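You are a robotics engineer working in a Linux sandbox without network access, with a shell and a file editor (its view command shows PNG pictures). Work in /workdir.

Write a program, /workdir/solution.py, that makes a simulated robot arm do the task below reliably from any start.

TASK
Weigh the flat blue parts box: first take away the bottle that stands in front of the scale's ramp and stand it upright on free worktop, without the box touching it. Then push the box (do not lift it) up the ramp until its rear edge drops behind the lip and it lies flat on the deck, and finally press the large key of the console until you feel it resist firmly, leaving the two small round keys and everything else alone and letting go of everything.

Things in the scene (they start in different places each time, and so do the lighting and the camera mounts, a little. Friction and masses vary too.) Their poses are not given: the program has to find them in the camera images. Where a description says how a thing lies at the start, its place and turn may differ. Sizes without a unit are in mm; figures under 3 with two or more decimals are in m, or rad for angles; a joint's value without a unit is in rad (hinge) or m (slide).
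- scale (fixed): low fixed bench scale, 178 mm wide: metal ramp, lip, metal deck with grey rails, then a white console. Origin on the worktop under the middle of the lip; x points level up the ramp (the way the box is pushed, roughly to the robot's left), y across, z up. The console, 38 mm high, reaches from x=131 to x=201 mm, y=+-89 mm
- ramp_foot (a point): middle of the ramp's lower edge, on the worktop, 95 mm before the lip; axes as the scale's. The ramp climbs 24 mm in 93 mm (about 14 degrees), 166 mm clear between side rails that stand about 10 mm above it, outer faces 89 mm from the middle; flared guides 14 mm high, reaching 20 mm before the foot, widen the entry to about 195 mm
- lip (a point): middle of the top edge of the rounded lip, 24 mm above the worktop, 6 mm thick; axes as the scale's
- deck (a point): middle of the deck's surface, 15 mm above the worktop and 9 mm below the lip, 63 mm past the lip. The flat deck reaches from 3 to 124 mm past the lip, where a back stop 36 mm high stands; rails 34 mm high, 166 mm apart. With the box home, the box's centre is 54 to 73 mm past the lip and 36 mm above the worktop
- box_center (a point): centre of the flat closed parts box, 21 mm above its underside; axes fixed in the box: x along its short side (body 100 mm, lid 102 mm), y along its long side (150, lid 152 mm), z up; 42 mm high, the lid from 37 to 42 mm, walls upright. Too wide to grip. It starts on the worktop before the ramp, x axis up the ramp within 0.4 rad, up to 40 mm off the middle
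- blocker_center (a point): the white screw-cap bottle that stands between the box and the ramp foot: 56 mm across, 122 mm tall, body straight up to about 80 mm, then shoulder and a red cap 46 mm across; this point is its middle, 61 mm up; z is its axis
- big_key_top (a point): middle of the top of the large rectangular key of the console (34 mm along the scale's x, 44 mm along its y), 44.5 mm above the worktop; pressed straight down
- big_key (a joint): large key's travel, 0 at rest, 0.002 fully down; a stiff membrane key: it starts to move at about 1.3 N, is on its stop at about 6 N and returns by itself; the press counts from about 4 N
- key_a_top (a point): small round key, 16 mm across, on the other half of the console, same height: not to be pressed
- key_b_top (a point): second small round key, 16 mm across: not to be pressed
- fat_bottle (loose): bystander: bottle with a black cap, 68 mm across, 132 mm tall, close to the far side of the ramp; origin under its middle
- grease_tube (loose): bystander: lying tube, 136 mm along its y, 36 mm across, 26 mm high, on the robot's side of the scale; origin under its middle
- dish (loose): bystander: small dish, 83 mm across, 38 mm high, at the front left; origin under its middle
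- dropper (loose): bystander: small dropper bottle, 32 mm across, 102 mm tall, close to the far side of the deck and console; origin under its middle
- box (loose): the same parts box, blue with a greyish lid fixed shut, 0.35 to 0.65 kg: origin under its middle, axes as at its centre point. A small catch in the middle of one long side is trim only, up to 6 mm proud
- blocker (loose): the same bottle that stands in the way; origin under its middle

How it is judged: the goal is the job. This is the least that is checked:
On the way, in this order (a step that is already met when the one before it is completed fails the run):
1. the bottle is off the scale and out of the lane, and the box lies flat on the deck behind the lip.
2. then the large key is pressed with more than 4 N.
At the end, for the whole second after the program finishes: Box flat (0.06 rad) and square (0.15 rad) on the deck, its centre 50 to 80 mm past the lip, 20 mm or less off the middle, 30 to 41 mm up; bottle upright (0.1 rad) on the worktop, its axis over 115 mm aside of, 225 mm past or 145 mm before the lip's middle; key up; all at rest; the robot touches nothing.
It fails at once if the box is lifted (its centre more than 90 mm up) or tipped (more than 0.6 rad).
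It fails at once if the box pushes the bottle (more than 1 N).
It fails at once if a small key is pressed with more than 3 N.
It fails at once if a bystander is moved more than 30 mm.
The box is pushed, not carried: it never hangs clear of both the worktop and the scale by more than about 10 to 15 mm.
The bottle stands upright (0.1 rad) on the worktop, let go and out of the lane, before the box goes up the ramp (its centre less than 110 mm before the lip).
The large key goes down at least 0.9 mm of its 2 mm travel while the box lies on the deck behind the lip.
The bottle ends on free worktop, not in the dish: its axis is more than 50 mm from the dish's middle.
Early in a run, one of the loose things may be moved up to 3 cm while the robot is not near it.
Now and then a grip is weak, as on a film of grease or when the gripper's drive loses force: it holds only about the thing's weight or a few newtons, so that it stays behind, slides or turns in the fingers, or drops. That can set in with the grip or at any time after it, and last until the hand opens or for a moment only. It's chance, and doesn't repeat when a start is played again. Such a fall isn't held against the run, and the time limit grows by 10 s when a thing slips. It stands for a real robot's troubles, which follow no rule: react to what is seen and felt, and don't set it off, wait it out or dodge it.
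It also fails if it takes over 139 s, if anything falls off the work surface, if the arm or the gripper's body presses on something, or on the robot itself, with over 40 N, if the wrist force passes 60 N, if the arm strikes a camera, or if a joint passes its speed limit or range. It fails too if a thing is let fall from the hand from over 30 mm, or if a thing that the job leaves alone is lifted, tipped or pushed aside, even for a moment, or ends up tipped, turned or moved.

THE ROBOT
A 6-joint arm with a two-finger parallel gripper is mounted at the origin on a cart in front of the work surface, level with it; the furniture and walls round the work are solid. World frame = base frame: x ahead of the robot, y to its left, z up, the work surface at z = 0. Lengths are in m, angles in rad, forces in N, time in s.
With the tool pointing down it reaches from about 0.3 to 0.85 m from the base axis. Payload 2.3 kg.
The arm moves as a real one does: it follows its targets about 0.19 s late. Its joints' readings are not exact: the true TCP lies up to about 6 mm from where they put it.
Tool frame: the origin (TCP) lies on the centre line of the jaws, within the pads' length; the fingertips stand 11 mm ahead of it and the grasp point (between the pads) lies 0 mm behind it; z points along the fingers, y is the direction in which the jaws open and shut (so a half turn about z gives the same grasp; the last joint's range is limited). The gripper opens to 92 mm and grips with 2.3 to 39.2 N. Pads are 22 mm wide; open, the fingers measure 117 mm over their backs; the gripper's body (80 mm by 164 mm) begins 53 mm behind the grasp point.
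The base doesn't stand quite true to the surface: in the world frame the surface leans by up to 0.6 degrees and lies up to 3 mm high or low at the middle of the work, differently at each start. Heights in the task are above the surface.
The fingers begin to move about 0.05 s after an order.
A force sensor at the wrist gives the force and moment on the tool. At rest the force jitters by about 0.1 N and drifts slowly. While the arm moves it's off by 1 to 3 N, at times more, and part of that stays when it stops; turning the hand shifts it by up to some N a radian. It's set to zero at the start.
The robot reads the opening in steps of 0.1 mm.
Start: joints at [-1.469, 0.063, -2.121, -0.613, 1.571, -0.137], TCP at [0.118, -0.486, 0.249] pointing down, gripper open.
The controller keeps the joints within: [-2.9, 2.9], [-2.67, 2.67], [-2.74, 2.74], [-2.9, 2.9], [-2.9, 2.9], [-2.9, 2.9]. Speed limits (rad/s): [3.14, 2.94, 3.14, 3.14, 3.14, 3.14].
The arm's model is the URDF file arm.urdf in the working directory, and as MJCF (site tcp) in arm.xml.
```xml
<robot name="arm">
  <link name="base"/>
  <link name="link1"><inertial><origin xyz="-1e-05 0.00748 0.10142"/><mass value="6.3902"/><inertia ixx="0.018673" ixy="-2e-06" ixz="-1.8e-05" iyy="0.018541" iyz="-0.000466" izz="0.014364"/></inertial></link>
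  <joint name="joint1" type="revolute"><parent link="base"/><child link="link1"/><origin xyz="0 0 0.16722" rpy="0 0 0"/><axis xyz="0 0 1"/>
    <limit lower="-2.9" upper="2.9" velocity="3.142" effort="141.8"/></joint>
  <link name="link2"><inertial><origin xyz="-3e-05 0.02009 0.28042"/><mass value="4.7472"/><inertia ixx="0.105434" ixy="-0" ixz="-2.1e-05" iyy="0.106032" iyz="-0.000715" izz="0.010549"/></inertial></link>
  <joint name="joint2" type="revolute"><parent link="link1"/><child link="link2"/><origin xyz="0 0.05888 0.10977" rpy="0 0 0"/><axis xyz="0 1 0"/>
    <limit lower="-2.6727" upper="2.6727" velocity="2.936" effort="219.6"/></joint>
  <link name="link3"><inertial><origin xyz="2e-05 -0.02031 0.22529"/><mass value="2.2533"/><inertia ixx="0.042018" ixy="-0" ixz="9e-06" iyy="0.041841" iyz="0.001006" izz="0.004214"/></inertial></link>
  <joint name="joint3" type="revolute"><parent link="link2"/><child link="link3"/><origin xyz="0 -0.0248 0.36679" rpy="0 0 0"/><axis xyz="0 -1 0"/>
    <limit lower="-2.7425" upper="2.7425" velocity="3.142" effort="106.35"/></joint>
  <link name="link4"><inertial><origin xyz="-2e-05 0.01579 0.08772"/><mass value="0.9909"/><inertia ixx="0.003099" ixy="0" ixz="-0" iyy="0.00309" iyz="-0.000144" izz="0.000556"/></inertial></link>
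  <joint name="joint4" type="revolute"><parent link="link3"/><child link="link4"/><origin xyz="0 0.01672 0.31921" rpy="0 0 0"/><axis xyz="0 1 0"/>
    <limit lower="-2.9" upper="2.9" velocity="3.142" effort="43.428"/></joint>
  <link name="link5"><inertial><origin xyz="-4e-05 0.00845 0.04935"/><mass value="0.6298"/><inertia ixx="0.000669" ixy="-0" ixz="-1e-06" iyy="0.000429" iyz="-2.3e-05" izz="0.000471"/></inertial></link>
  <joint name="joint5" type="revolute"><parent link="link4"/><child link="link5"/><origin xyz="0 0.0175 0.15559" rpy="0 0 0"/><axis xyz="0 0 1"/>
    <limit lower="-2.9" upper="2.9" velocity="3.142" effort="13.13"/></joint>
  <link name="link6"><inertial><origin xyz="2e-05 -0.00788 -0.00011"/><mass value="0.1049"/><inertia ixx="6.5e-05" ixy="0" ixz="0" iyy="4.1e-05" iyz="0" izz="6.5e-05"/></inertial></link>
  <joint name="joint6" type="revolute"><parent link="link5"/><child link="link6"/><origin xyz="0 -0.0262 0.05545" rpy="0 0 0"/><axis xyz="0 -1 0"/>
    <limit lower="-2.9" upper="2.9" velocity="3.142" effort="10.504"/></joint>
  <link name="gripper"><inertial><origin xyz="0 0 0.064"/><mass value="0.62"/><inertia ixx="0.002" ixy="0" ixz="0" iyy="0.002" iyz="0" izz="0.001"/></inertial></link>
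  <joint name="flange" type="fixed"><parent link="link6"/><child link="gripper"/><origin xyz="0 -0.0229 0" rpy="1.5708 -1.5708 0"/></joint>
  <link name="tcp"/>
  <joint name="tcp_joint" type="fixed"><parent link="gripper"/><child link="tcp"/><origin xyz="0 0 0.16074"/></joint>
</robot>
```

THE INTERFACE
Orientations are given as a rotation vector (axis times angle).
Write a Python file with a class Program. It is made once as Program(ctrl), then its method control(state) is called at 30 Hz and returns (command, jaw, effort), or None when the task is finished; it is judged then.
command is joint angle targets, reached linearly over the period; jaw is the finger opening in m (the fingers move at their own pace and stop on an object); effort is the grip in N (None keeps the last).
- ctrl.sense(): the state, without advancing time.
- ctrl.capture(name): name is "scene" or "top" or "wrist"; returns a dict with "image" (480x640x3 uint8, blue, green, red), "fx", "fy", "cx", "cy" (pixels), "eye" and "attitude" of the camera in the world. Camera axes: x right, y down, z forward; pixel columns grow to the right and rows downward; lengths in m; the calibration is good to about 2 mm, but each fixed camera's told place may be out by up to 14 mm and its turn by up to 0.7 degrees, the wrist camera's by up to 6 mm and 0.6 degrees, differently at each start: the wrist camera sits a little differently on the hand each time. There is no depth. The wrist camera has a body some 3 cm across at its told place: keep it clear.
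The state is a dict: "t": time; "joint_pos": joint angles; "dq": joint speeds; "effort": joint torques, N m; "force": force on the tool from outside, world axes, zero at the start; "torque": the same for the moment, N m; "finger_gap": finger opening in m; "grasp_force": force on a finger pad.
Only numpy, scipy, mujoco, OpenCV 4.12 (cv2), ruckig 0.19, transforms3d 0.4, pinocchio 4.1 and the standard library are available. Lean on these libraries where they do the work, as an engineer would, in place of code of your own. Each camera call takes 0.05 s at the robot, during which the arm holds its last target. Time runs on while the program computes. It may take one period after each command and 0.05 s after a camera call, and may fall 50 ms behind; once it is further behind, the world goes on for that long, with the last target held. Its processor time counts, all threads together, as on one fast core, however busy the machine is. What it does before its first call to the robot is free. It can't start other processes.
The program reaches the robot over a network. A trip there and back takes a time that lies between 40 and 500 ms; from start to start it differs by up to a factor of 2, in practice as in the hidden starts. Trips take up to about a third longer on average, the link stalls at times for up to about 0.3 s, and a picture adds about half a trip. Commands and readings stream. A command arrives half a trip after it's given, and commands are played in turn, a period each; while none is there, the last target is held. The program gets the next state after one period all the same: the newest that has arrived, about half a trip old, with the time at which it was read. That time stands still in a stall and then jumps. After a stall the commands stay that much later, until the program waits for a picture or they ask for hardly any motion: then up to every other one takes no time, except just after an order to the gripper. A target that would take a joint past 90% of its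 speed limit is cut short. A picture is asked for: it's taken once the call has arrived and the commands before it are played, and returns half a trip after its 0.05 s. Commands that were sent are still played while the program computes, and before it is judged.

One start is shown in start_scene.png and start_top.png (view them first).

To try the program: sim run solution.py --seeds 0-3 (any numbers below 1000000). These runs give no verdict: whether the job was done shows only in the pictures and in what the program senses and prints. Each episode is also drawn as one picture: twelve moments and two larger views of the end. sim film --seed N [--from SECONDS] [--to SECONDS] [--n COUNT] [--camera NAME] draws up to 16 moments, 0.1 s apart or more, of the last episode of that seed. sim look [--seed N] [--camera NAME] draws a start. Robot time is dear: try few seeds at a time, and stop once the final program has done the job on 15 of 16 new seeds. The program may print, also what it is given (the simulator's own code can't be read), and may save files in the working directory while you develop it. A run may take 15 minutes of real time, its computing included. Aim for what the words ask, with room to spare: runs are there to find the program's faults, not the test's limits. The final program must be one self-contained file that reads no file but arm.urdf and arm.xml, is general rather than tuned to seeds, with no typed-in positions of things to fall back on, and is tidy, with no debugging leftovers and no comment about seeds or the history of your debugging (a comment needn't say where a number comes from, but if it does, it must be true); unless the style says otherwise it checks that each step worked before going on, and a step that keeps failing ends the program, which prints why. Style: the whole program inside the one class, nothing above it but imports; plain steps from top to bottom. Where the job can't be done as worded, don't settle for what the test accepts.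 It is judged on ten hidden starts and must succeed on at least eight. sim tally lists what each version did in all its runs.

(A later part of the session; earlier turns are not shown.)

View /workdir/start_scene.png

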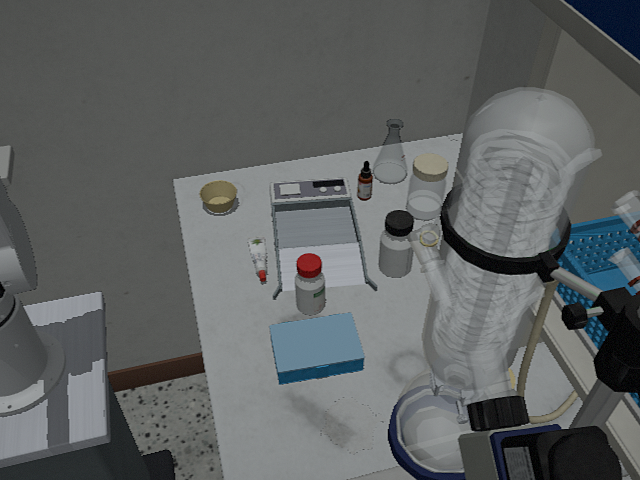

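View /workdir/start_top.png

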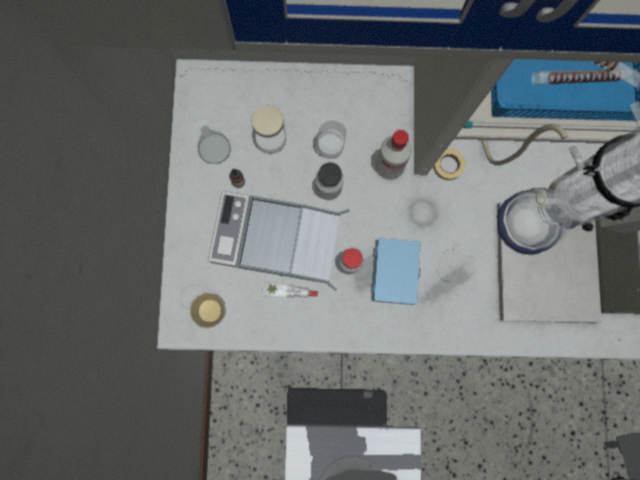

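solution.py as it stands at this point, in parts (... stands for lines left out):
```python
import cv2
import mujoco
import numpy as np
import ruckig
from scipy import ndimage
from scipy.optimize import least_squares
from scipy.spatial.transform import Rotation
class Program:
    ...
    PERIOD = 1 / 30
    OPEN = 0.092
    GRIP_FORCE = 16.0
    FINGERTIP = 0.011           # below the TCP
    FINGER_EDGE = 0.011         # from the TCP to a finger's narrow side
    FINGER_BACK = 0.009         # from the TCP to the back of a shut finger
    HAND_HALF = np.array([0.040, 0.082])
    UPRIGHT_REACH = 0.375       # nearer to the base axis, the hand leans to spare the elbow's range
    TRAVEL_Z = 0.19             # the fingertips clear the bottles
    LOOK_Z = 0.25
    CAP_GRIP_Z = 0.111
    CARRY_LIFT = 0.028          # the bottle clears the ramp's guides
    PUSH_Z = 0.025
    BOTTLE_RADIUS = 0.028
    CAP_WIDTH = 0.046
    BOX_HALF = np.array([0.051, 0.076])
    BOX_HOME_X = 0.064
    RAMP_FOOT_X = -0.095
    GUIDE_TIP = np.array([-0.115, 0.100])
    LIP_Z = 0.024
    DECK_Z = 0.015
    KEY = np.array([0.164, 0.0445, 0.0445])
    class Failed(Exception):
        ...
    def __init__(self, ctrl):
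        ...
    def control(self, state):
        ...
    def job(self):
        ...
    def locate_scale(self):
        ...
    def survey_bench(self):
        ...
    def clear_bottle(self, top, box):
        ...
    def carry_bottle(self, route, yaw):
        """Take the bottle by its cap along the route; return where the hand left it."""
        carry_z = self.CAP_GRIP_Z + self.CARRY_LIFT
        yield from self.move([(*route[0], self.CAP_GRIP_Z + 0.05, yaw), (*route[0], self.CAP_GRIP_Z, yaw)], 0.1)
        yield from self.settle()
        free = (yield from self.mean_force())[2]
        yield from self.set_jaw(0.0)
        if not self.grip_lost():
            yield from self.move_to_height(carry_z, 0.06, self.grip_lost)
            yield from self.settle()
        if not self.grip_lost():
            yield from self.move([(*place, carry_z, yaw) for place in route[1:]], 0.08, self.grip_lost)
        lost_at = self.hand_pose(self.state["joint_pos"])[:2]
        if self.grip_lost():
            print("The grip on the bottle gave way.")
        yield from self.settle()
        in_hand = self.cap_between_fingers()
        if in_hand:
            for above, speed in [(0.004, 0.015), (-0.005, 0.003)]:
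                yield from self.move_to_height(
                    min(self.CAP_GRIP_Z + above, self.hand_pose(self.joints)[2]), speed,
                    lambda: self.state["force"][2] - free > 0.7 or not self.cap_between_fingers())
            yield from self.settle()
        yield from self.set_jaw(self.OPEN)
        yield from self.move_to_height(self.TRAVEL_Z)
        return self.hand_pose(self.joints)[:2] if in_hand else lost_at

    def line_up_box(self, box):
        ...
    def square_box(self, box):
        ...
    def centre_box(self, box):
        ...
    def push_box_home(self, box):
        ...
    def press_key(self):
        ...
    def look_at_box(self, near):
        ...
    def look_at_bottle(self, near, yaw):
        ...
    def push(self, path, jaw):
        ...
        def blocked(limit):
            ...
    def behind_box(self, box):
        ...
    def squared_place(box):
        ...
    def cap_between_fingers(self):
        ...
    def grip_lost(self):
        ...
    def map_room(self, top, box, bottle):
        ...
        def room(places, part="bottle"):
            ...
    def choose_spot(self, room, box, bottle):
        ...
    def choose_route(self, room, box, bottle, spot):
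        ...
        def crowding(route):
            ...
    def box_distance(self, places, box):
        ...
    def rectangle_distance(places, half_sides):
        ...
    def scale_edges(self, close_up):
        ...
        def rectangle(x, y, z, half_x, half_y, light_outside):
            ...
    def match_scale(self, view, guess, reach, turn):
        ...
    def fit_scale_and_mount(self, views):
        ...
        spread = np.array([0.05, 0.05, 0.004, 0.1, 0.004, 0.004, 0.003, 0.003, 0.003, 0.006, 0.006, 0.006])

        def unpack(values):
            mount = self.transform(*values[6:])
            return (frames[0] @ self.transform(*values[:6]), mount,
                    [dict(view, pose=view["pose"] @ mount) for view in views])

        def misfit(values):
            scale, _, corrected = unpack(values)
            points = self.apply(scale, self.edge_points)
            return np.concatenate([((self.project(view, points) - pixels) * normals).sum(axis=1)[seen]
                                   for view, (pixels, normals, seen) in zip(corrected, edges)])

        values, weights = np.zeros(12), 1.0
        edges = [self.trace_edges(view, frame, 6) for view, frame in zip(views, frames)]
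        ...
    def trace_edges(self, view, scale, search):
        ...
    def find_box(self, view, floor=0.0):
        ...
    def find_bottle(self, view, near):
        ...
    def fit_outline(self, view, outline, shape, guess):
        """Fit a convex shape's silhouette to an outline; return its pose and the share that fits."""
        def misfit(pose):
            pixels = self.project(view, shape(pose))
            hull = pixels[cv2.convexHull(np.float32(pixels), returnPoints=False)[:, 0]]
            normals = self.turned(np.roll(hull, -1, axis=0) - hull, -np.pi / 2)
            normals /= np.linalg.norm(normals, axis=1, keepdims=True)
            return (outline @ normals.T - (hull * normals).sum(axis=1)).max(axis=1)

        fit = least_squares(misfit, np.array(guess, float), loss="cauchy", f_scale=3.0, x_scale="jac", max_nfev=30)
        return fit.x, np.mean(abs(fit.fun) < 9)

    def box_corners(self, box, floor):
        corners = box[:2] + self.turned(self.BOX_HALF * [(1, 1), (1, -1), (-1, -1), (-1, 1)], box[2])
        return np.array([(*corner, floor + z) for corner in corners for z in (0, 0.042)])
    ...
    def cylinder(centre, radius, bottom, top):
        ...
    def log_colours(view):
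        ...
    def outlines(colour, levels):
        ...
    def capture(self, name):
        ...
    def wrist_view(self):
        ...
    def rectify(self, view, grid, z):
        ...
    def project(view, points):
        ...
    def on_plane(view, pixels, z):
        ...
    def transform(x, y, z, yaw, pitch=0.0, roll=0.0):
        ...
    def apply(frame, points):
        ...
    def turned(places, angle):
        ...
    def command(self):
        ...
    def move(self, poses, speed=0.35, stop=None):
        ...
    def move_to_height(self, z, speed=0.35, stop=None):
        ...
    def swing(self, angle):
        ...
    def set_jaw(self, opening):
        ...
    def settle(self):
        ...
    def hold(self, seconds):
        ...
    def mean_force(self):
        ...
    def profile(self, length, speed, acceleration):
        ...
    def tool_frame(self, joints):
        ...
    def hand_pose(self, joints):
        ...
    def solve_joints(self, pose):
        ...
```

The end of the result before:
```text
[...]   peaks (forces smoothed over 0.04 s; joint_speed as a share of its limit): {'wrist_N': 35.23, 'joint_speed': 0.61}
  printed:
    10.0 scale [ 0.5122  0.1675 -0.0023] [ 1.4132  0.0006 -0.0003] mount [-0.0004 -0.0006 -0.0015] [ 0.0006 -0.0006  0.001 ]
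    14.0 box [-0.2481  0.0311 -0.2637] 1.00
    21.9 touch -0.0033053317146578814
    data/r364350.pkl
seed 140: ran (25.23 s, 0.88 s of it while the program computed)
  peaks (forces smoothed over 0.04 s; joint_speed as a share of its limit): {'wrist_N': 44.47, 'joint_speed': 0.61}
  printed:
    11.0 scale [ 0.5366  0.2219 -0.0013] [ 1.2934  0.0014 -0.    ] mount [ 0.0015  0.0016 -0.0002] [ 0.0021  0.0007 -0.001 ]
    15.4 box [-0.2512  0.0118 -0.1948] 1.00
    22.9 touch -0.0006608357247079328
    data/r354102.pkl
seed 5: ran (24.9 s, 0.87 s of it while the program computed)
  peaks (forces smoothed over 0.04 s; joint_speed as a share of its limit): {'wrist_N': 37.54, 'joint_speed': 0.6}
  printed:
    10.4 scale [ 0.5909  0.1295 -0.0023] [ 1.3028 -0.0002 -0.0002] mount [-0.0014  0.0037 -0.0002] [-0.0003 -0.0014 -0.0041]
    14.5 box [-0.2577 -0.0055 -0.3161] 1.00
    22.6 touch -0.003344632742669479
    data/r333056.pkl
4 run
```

```bash
cd /workdir; python - <<'E'
s=open('solution.py').read()
def rep(a,b):
    global s
    assert s.count(a)==1,a
    s=s.replace(a,b)
rep('''        def misfit(pose):
            pixels =''','''        def misfit(values):
            pose, swell = values[:-1], values[-1]       # a small error in height swells or shrinks the outline
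            pixels =''')
rep("sum(axis=1)).max(axis=1)\n","sum(axis=1)).max(axis=1) - swell\n")
rep("np.array(guess, float)","np.r_[guess, 0.0]")
rep("return fit.x, np.mean(abs(fit.fun) < 9)","return fit.x[:-1], np.mean(abs(fit.fun) < 7)")
rep("(0.004, 0.015)","(0.004, 0.012)")
open('solution.py','w').write(s)
E
(python t6.py; python t7.py) | grep -c gap; awk 'length>120{print FNR}' solution.py; sim run solution.py --seeds 2003,3000-3007 | grep -v printed
```

```text
96
seed 2003: ran (91.28 s, 0.88 s of it while the program computed)
  peaks (forces smoothed over 0.04 s; joint_speed as a share of its limit): {'wrist_N': 17.6, 'joint_speed': 0.61}
    Done: bottle set aside, box on the deck, large key pressed.
seed 3000: ran (84.48 s, 0.89 s of it while the program computed)
  peaks (forces smoothed over 0.04 s; joint_speed as a share of its limit): {'wrist_N': 15.48, 'joint_speed': 0.59}
    Done: bottle set aside, box on the deck, large key pressed.
seed 3001: ran (81.55 s, 0.91 s of it while the program computed)
  peaks (forces smoothed over 0.04 s; joint_speed as a share of its limit): {'wrist_N': 16.89, 'joint_speed': 0.6}
    Done: bottle set aside, box on the deck, large key pressed.
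seed 3002: ran (86.59 s, 0.96 s of it while the program computed)
  peaks (forces smoothed over 0.04 s; joint_speed as a share of its limit): {'wrist_N': 16.88, 'joint_speed': 0.66}
    Done: bottle set aside, box on the deck, large key pressed.
seed 3003: ran (83.32 s, 0.89 s of it while the program computed)
  peaks (forces smoothed over 0.04 s; joint_speed as a share of its limit): {'wrist_N': 16.41, 'joint_speed': 0.62}
    Done: bottle set aside, box on the deck, large key pressed.
seed 3004: ran (87.17 s, 0.88 s of it while the program computed)
  peaks (forces smoothed over 0.04 s; joint_speed as a share of its limit): {'wrist_N': 15.37, 'joint_speed': 0.6}
    Done: bottle set aside, box on the deck, large key pressed.
seed 3005: ran (79.42 s, 0.95 s of it while the program computed)
  peaks (forces smoothed over 0.04 s; joint_speed as a share of its limit): {'wrist_N': 14.94, 'joint_speed': 0.61}
    Done: bottle set aside, box on the deck, large key pressed.
seed 3006: ran (81.37 s, 0.89 s of it while the program computed)
  peaks (forces smoothed over 0.04 s; joint_speed as a share of its limit): {'wrist_N': 17.92, 'joint_speed': 0.6}
    Done: bottle set aside, box on the deck, large key pressed.
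seed 3007: ran (89.98 s, 0.92 s of it while the program computed)
  peaks (forces smoothed over 0.04 s; joint_speed as a share of its limit): {'wrist_N': 14.33, 'joint_speed': 0.6}
    Done: bottle set aside, box on the deck, large key pressed.
seed 2003 drawn, picture: /workdir/pics/film_48_2003.png
seed 3000 drawn, picture: /workdir/pics/film_48_3000.png
seed 3001 drawn, picture: /workdir/pics/film_48_3001.png
seed 3002 drawn, picture: /workdir/pics/film_48_3002.png
seed 3003 drawn, picture: /workdir/pics/film_48_3003.png
seed 3004 drawn, picture: /workdir/pics/film_48_3004.png
seed 3005 drawn, picture: /workdir/pics/film_48_3005.png
seed 3006 drawn, picture: /workdir/pics/film_48_3006.png
seed 3007 drawn, picture: /workdir/pics/film_48_3007.png
9 run
```

```bash
cd /workdir; sim run solution.py --seeds 3008-3015 | grep -v -e printed -e drawn; python - <<'E'
import cv2,glob,numpy as np
for name,seeds in (('m.png',range(3000,3008)),('m2.png',range(3008,3016))):
    T=[]
    for s in seeds:
        im=cv2.imread(glob.glob(f'pics/film_*_{s}.png')[0])
        a=cv2.resize(im[50:200,60:230],(260,229),interpolation=cv2.INTER_CUBIC); b=cv2.resize(im[500:650,960:1130],(260,229),interpolation=cv2.INTER_CUBIC)
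        t=np.hstack([np.vstack([a,b])[:450],cv2.resize(im[675:1125,:600],(300,450)),cv2.resize(im[720:1030,740:1040],(435,450))]); cv2.putText(t,str(s),(5,20),0,.7,(0,255,255),2); T.append(t)
    cv2.imwrite(name,np.vstack([np.hstack(T[i:i+2]) for i in range(0,8,2)]))
E
```

View /workdir/m.png

View /workdir/m2.png

```text
seed 3008: ran (79.14 s, 0.92 s of it while the program computed)
  peaks (forces smoothed over 0.04 s; joint_speed as a share of its limit): {'wrist_N': 15.9, 'joint_speed': 0.62}
    Done: bottle set aside, box on the deck, large key pressed.
seed 3009: ran (85.59 s, 0.96 s of it while the program computed)
  peaks (forces smoothed over 0.04 s; joint_speed as a share of its limit): {'wrist_N': 15.4, 'joint_speed': 0.6}
    Done: bottle set aside, box on the deck, large key pressed.
seed 3010: ran (93.11 s, 0.92 s of it while the program computed)
  peaks (forces smoothed over 0.04 s; joint_speed as a share of its limit): {'wrist_N': 17.95, 'joint_speed': 0.62}
    Done: bottle set aside, box on the deck, large key pressed.
seed 3011: ran (89.45 s, 0.92 s of it while the program computed)
  peaks (forces smoothed over 0.04 s; joint_speed as a share of its limit): {'wrist_N': 15.52, 'joint_speed': 0.6}
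    Done: bottle set aside, box on the deck, large key pressed.
seed 3012: ran (81.31 s, 0.92 s of it while the program computed)
  peaks (forces smoothed over 0.04 s; joint_speed as a share of its limit): {'wrist_N': 15.23, 'joint_speed': 0.61}
    Done: bottle set aside, box on the deck, large key pressed.
seed 3013: ran (81.3 s, 0.96 s of it while the program computed)
  peaks (forces smoothed over 0.04 s; joint_speed as a share of its limit): {'wrist_N': 16.99, 'joint_speed': 0.62}
    Done: bottle set aside, box on the deck, large key pressed.
seed 3014: ran (88.75 s, 0.97 s of it while the program computed)
  peaks (forces smoothed over 0.04 s; joint_speed as a share of its limit): {'wrist_N': 16.94, 'joint_speed': 0.62}
    Done: bottle set aside, box on the deck, large key pressed.
seed 3015: ran (78.43 s, 0.91 s of it while the program computed)
  peaks (forces smoothed over 0.04 s; joint_speed as a share of its limit): {'wrist_N': 15.91, 'joint_speed': 0.62}
    Done: bottle set aside, box on the deck, large key pressed.
8 run
```

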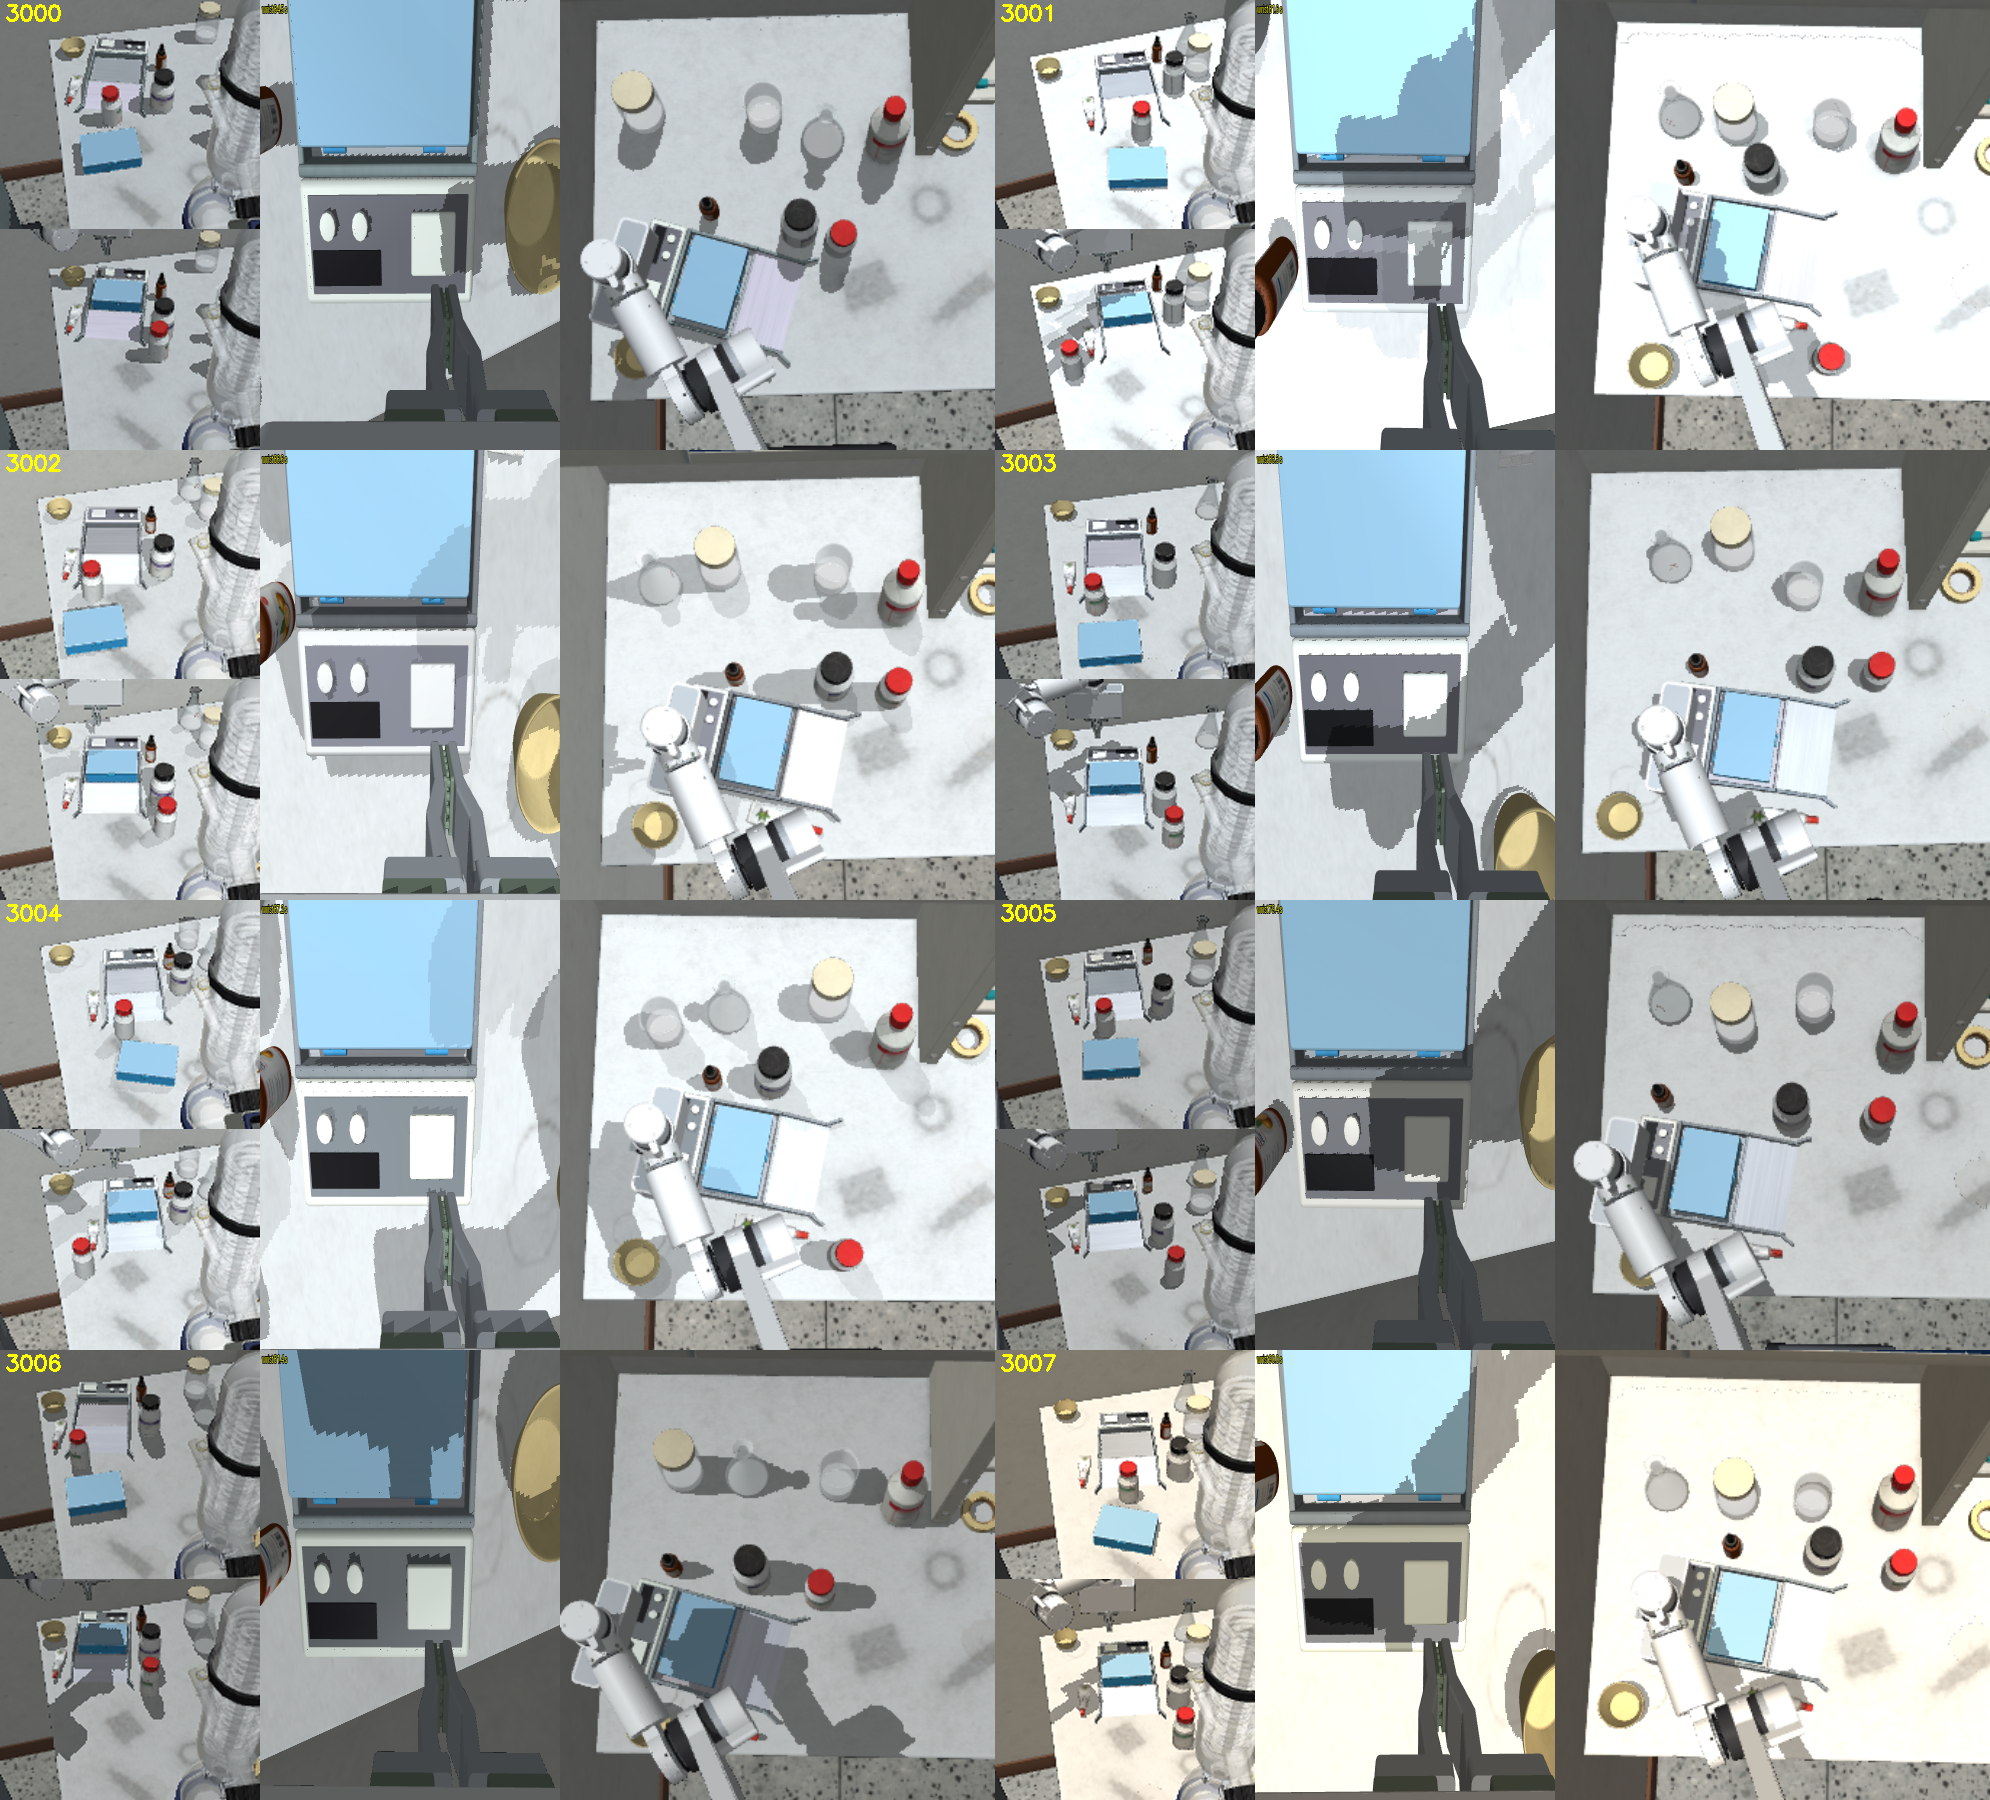

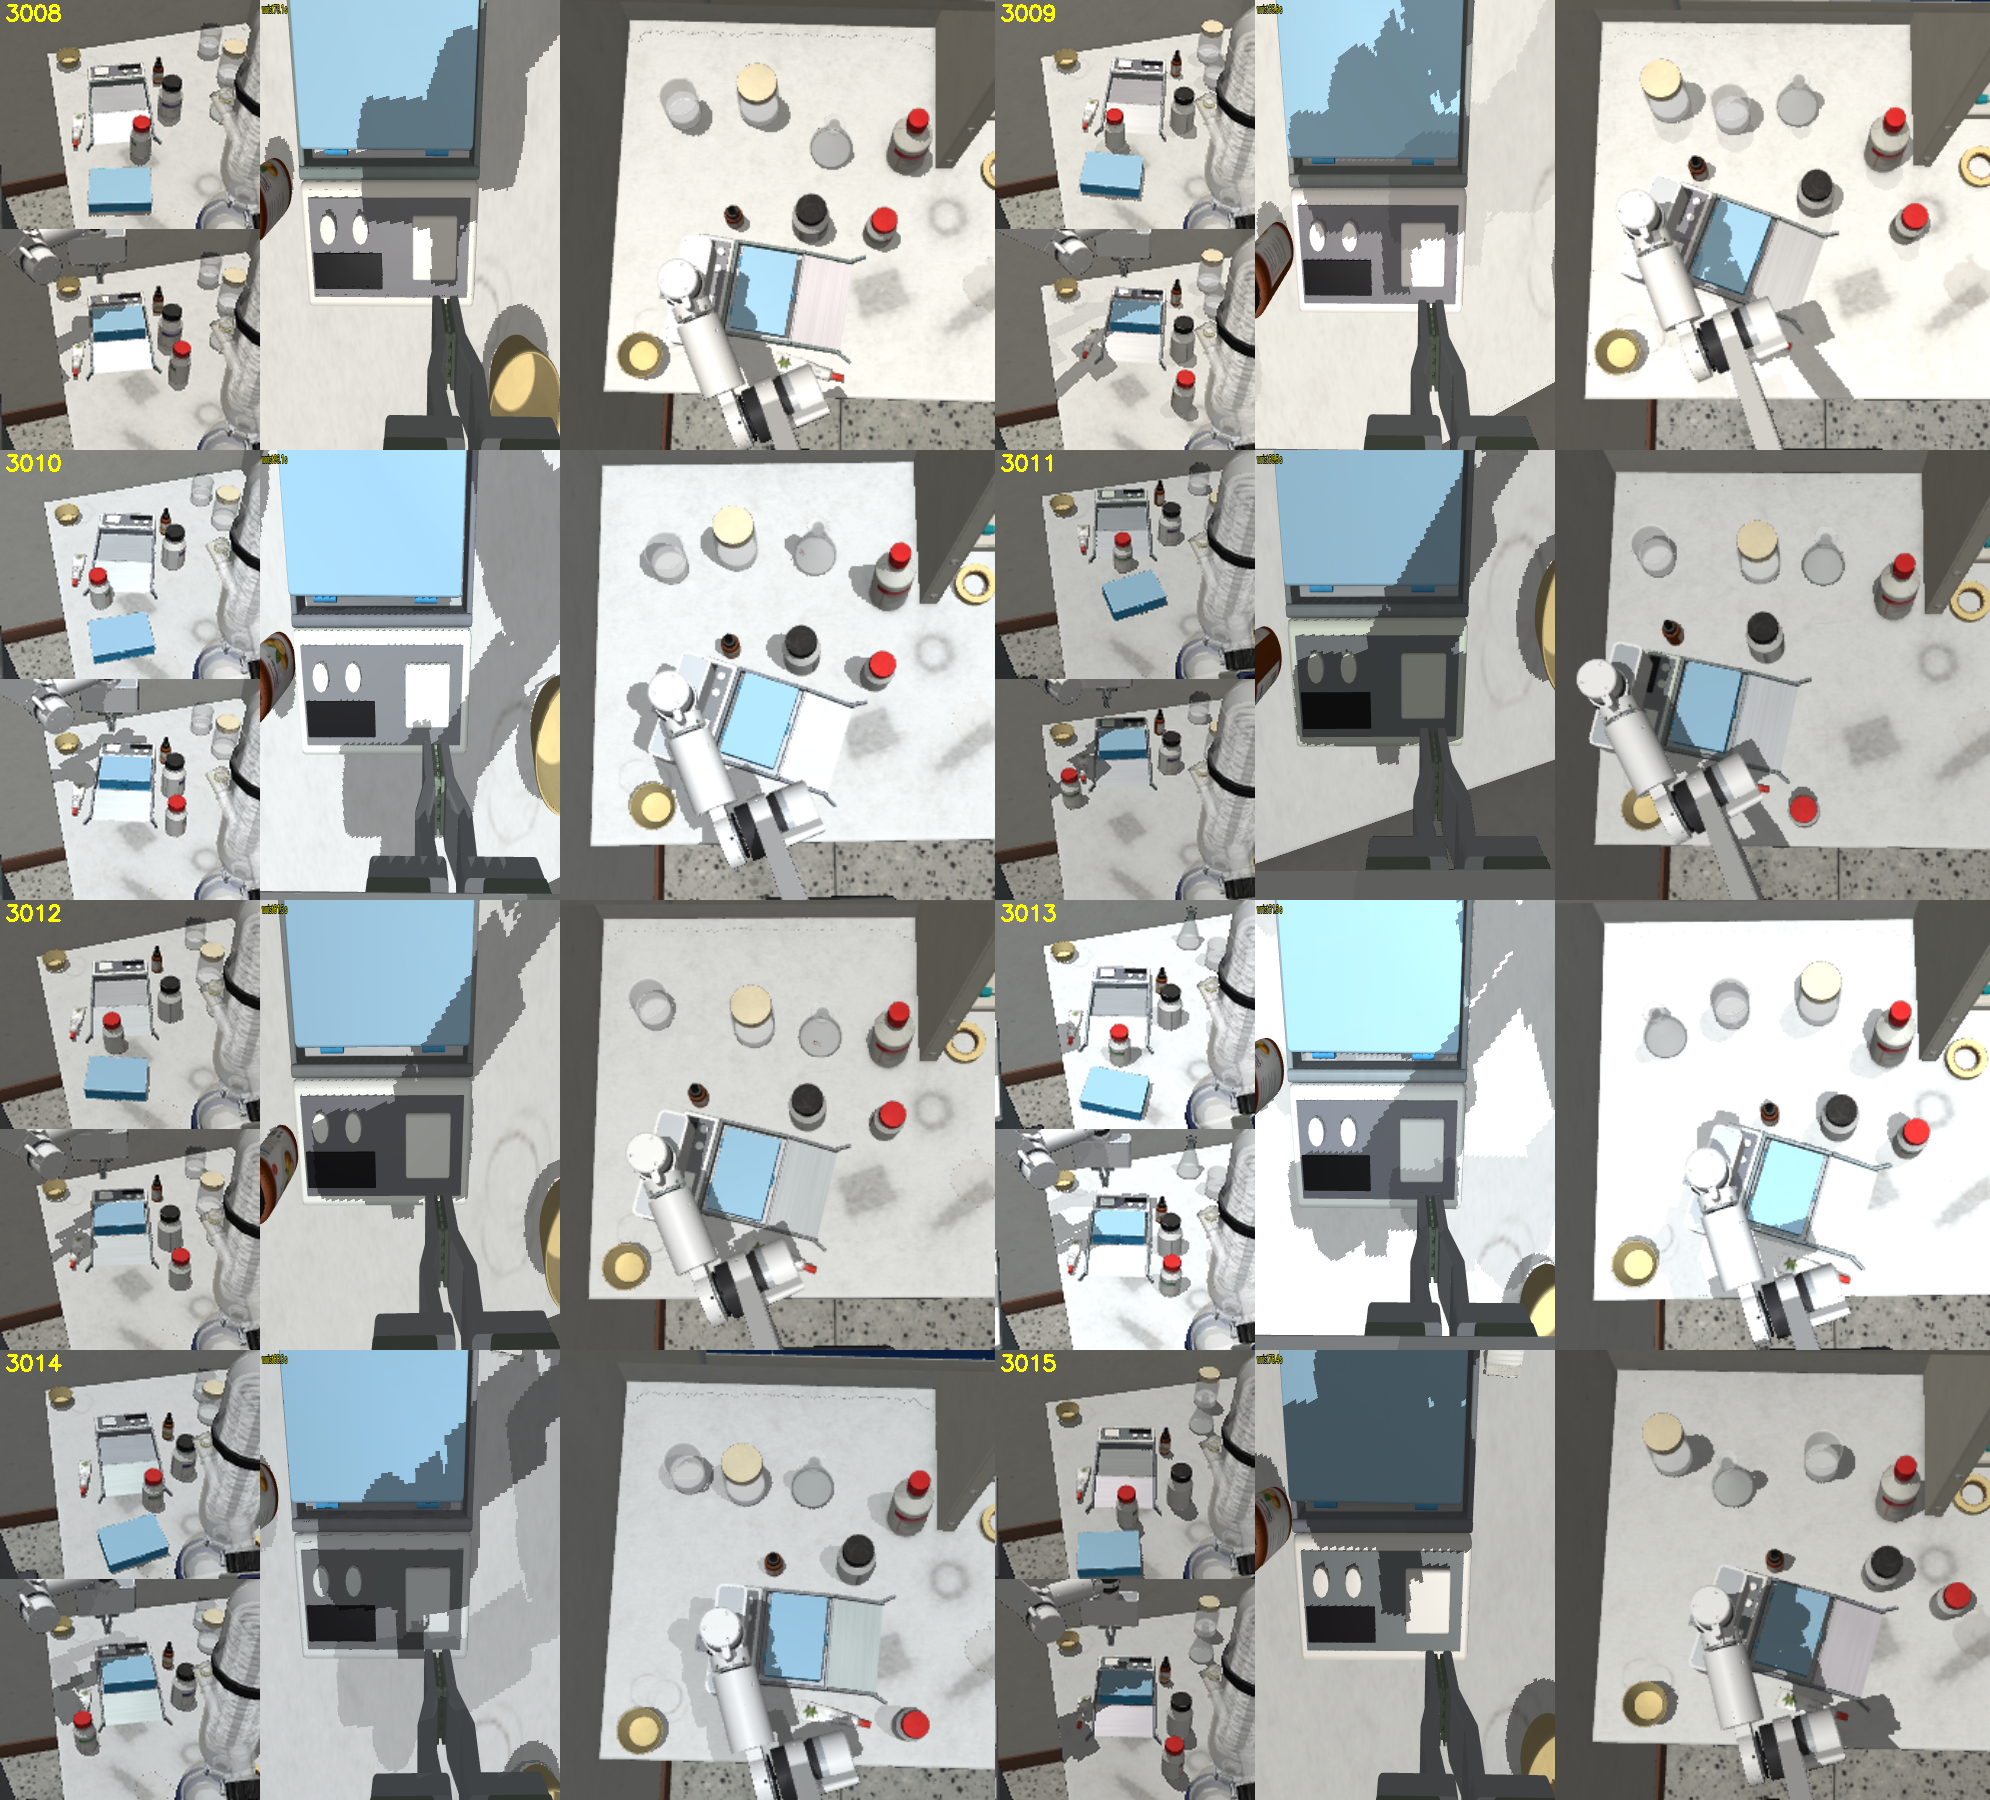

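```bash
cd /workdir; sim tally; mkdir -p dev; mv t[0-9]*.py probe*.py wrap.py dev.py plot.py util.py f.txt m.png m2.png data looks dev/; grep -n -i -E "seed|pickle|open\(|print" solution.py; ls
```

```text
version 1, probe0.py: 1 runs, on seeds 0; peak wrist force 0 N, highest fall 0 mm, largest shift of a thing to be left alone 1 mm
version 2, probe1.py: 6 runs, on seeds 0-5; peak wrist force 1 N, highest fall 0 mm, largest shift of a thing to be left alone 2 mm
version 3, dev.py: 4 runs, on seeds 0-3; peak wrist force 1 N, highest fall 0 mm, largest shift of a thing to be left alone 1 mm
version 4, dev.py: 2 runs, on seeds 0-1; peak wrist force 25 N, highest fall 0 mm, largest shift of a thing to be left alone 1 mm
version 5, dev.py: 6 runs, on seeds 2-7; peak wrist force 25 N, highest fall 0 mm, largest shift of a thing to be left alone 2 mm
version 6, dev.py: 5 runs, on seeds 7,106-107,140,143; peak wrist force 18 N, highest fall 1 mm, largest shift of a thing to be left alone 1 mm
version 7, dev.py: 2 runs, on seeds 8-9; peak wrist force 17 N, highest fall 16 mm, largest shift of a thing to be left alone 0 mm
version 8, solution.py: 8 runs, on seeds 2000-2007; peak wrist force 18 N, highest fall 1 mm, largest shift of a thing to be left alone 1 mm
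version 9, dev.py: 1 runs, on seeds 2003; peak wrist force 2 N, highest fall 0 mm, largest shift of a thing to be left alone 0 mm
version 10, dev.py: 4 runs, on seeds 5,140,143,2003; peak wrist force 46 N, highest fall 0 mm, largest shift of a thing to be left alone 2 mm
version 11, solution.py as it stands: 17 runs, on seeds 2003,3000-3015; peak wrist force 18 N, highest fall 0 mm, largest shift of a thing to be left alone 1 mm
63:            print(f"Stopped: {reason}")
76:        print("Done: bottle set aside, box on the deck, large key pressed.")
128:            print("The grip on the bottle gave way.")
228:                print("The box jammed.")
arm.urdf
arm.xml
dev
pics
solution.py
start_scene.png
start_top.png
```

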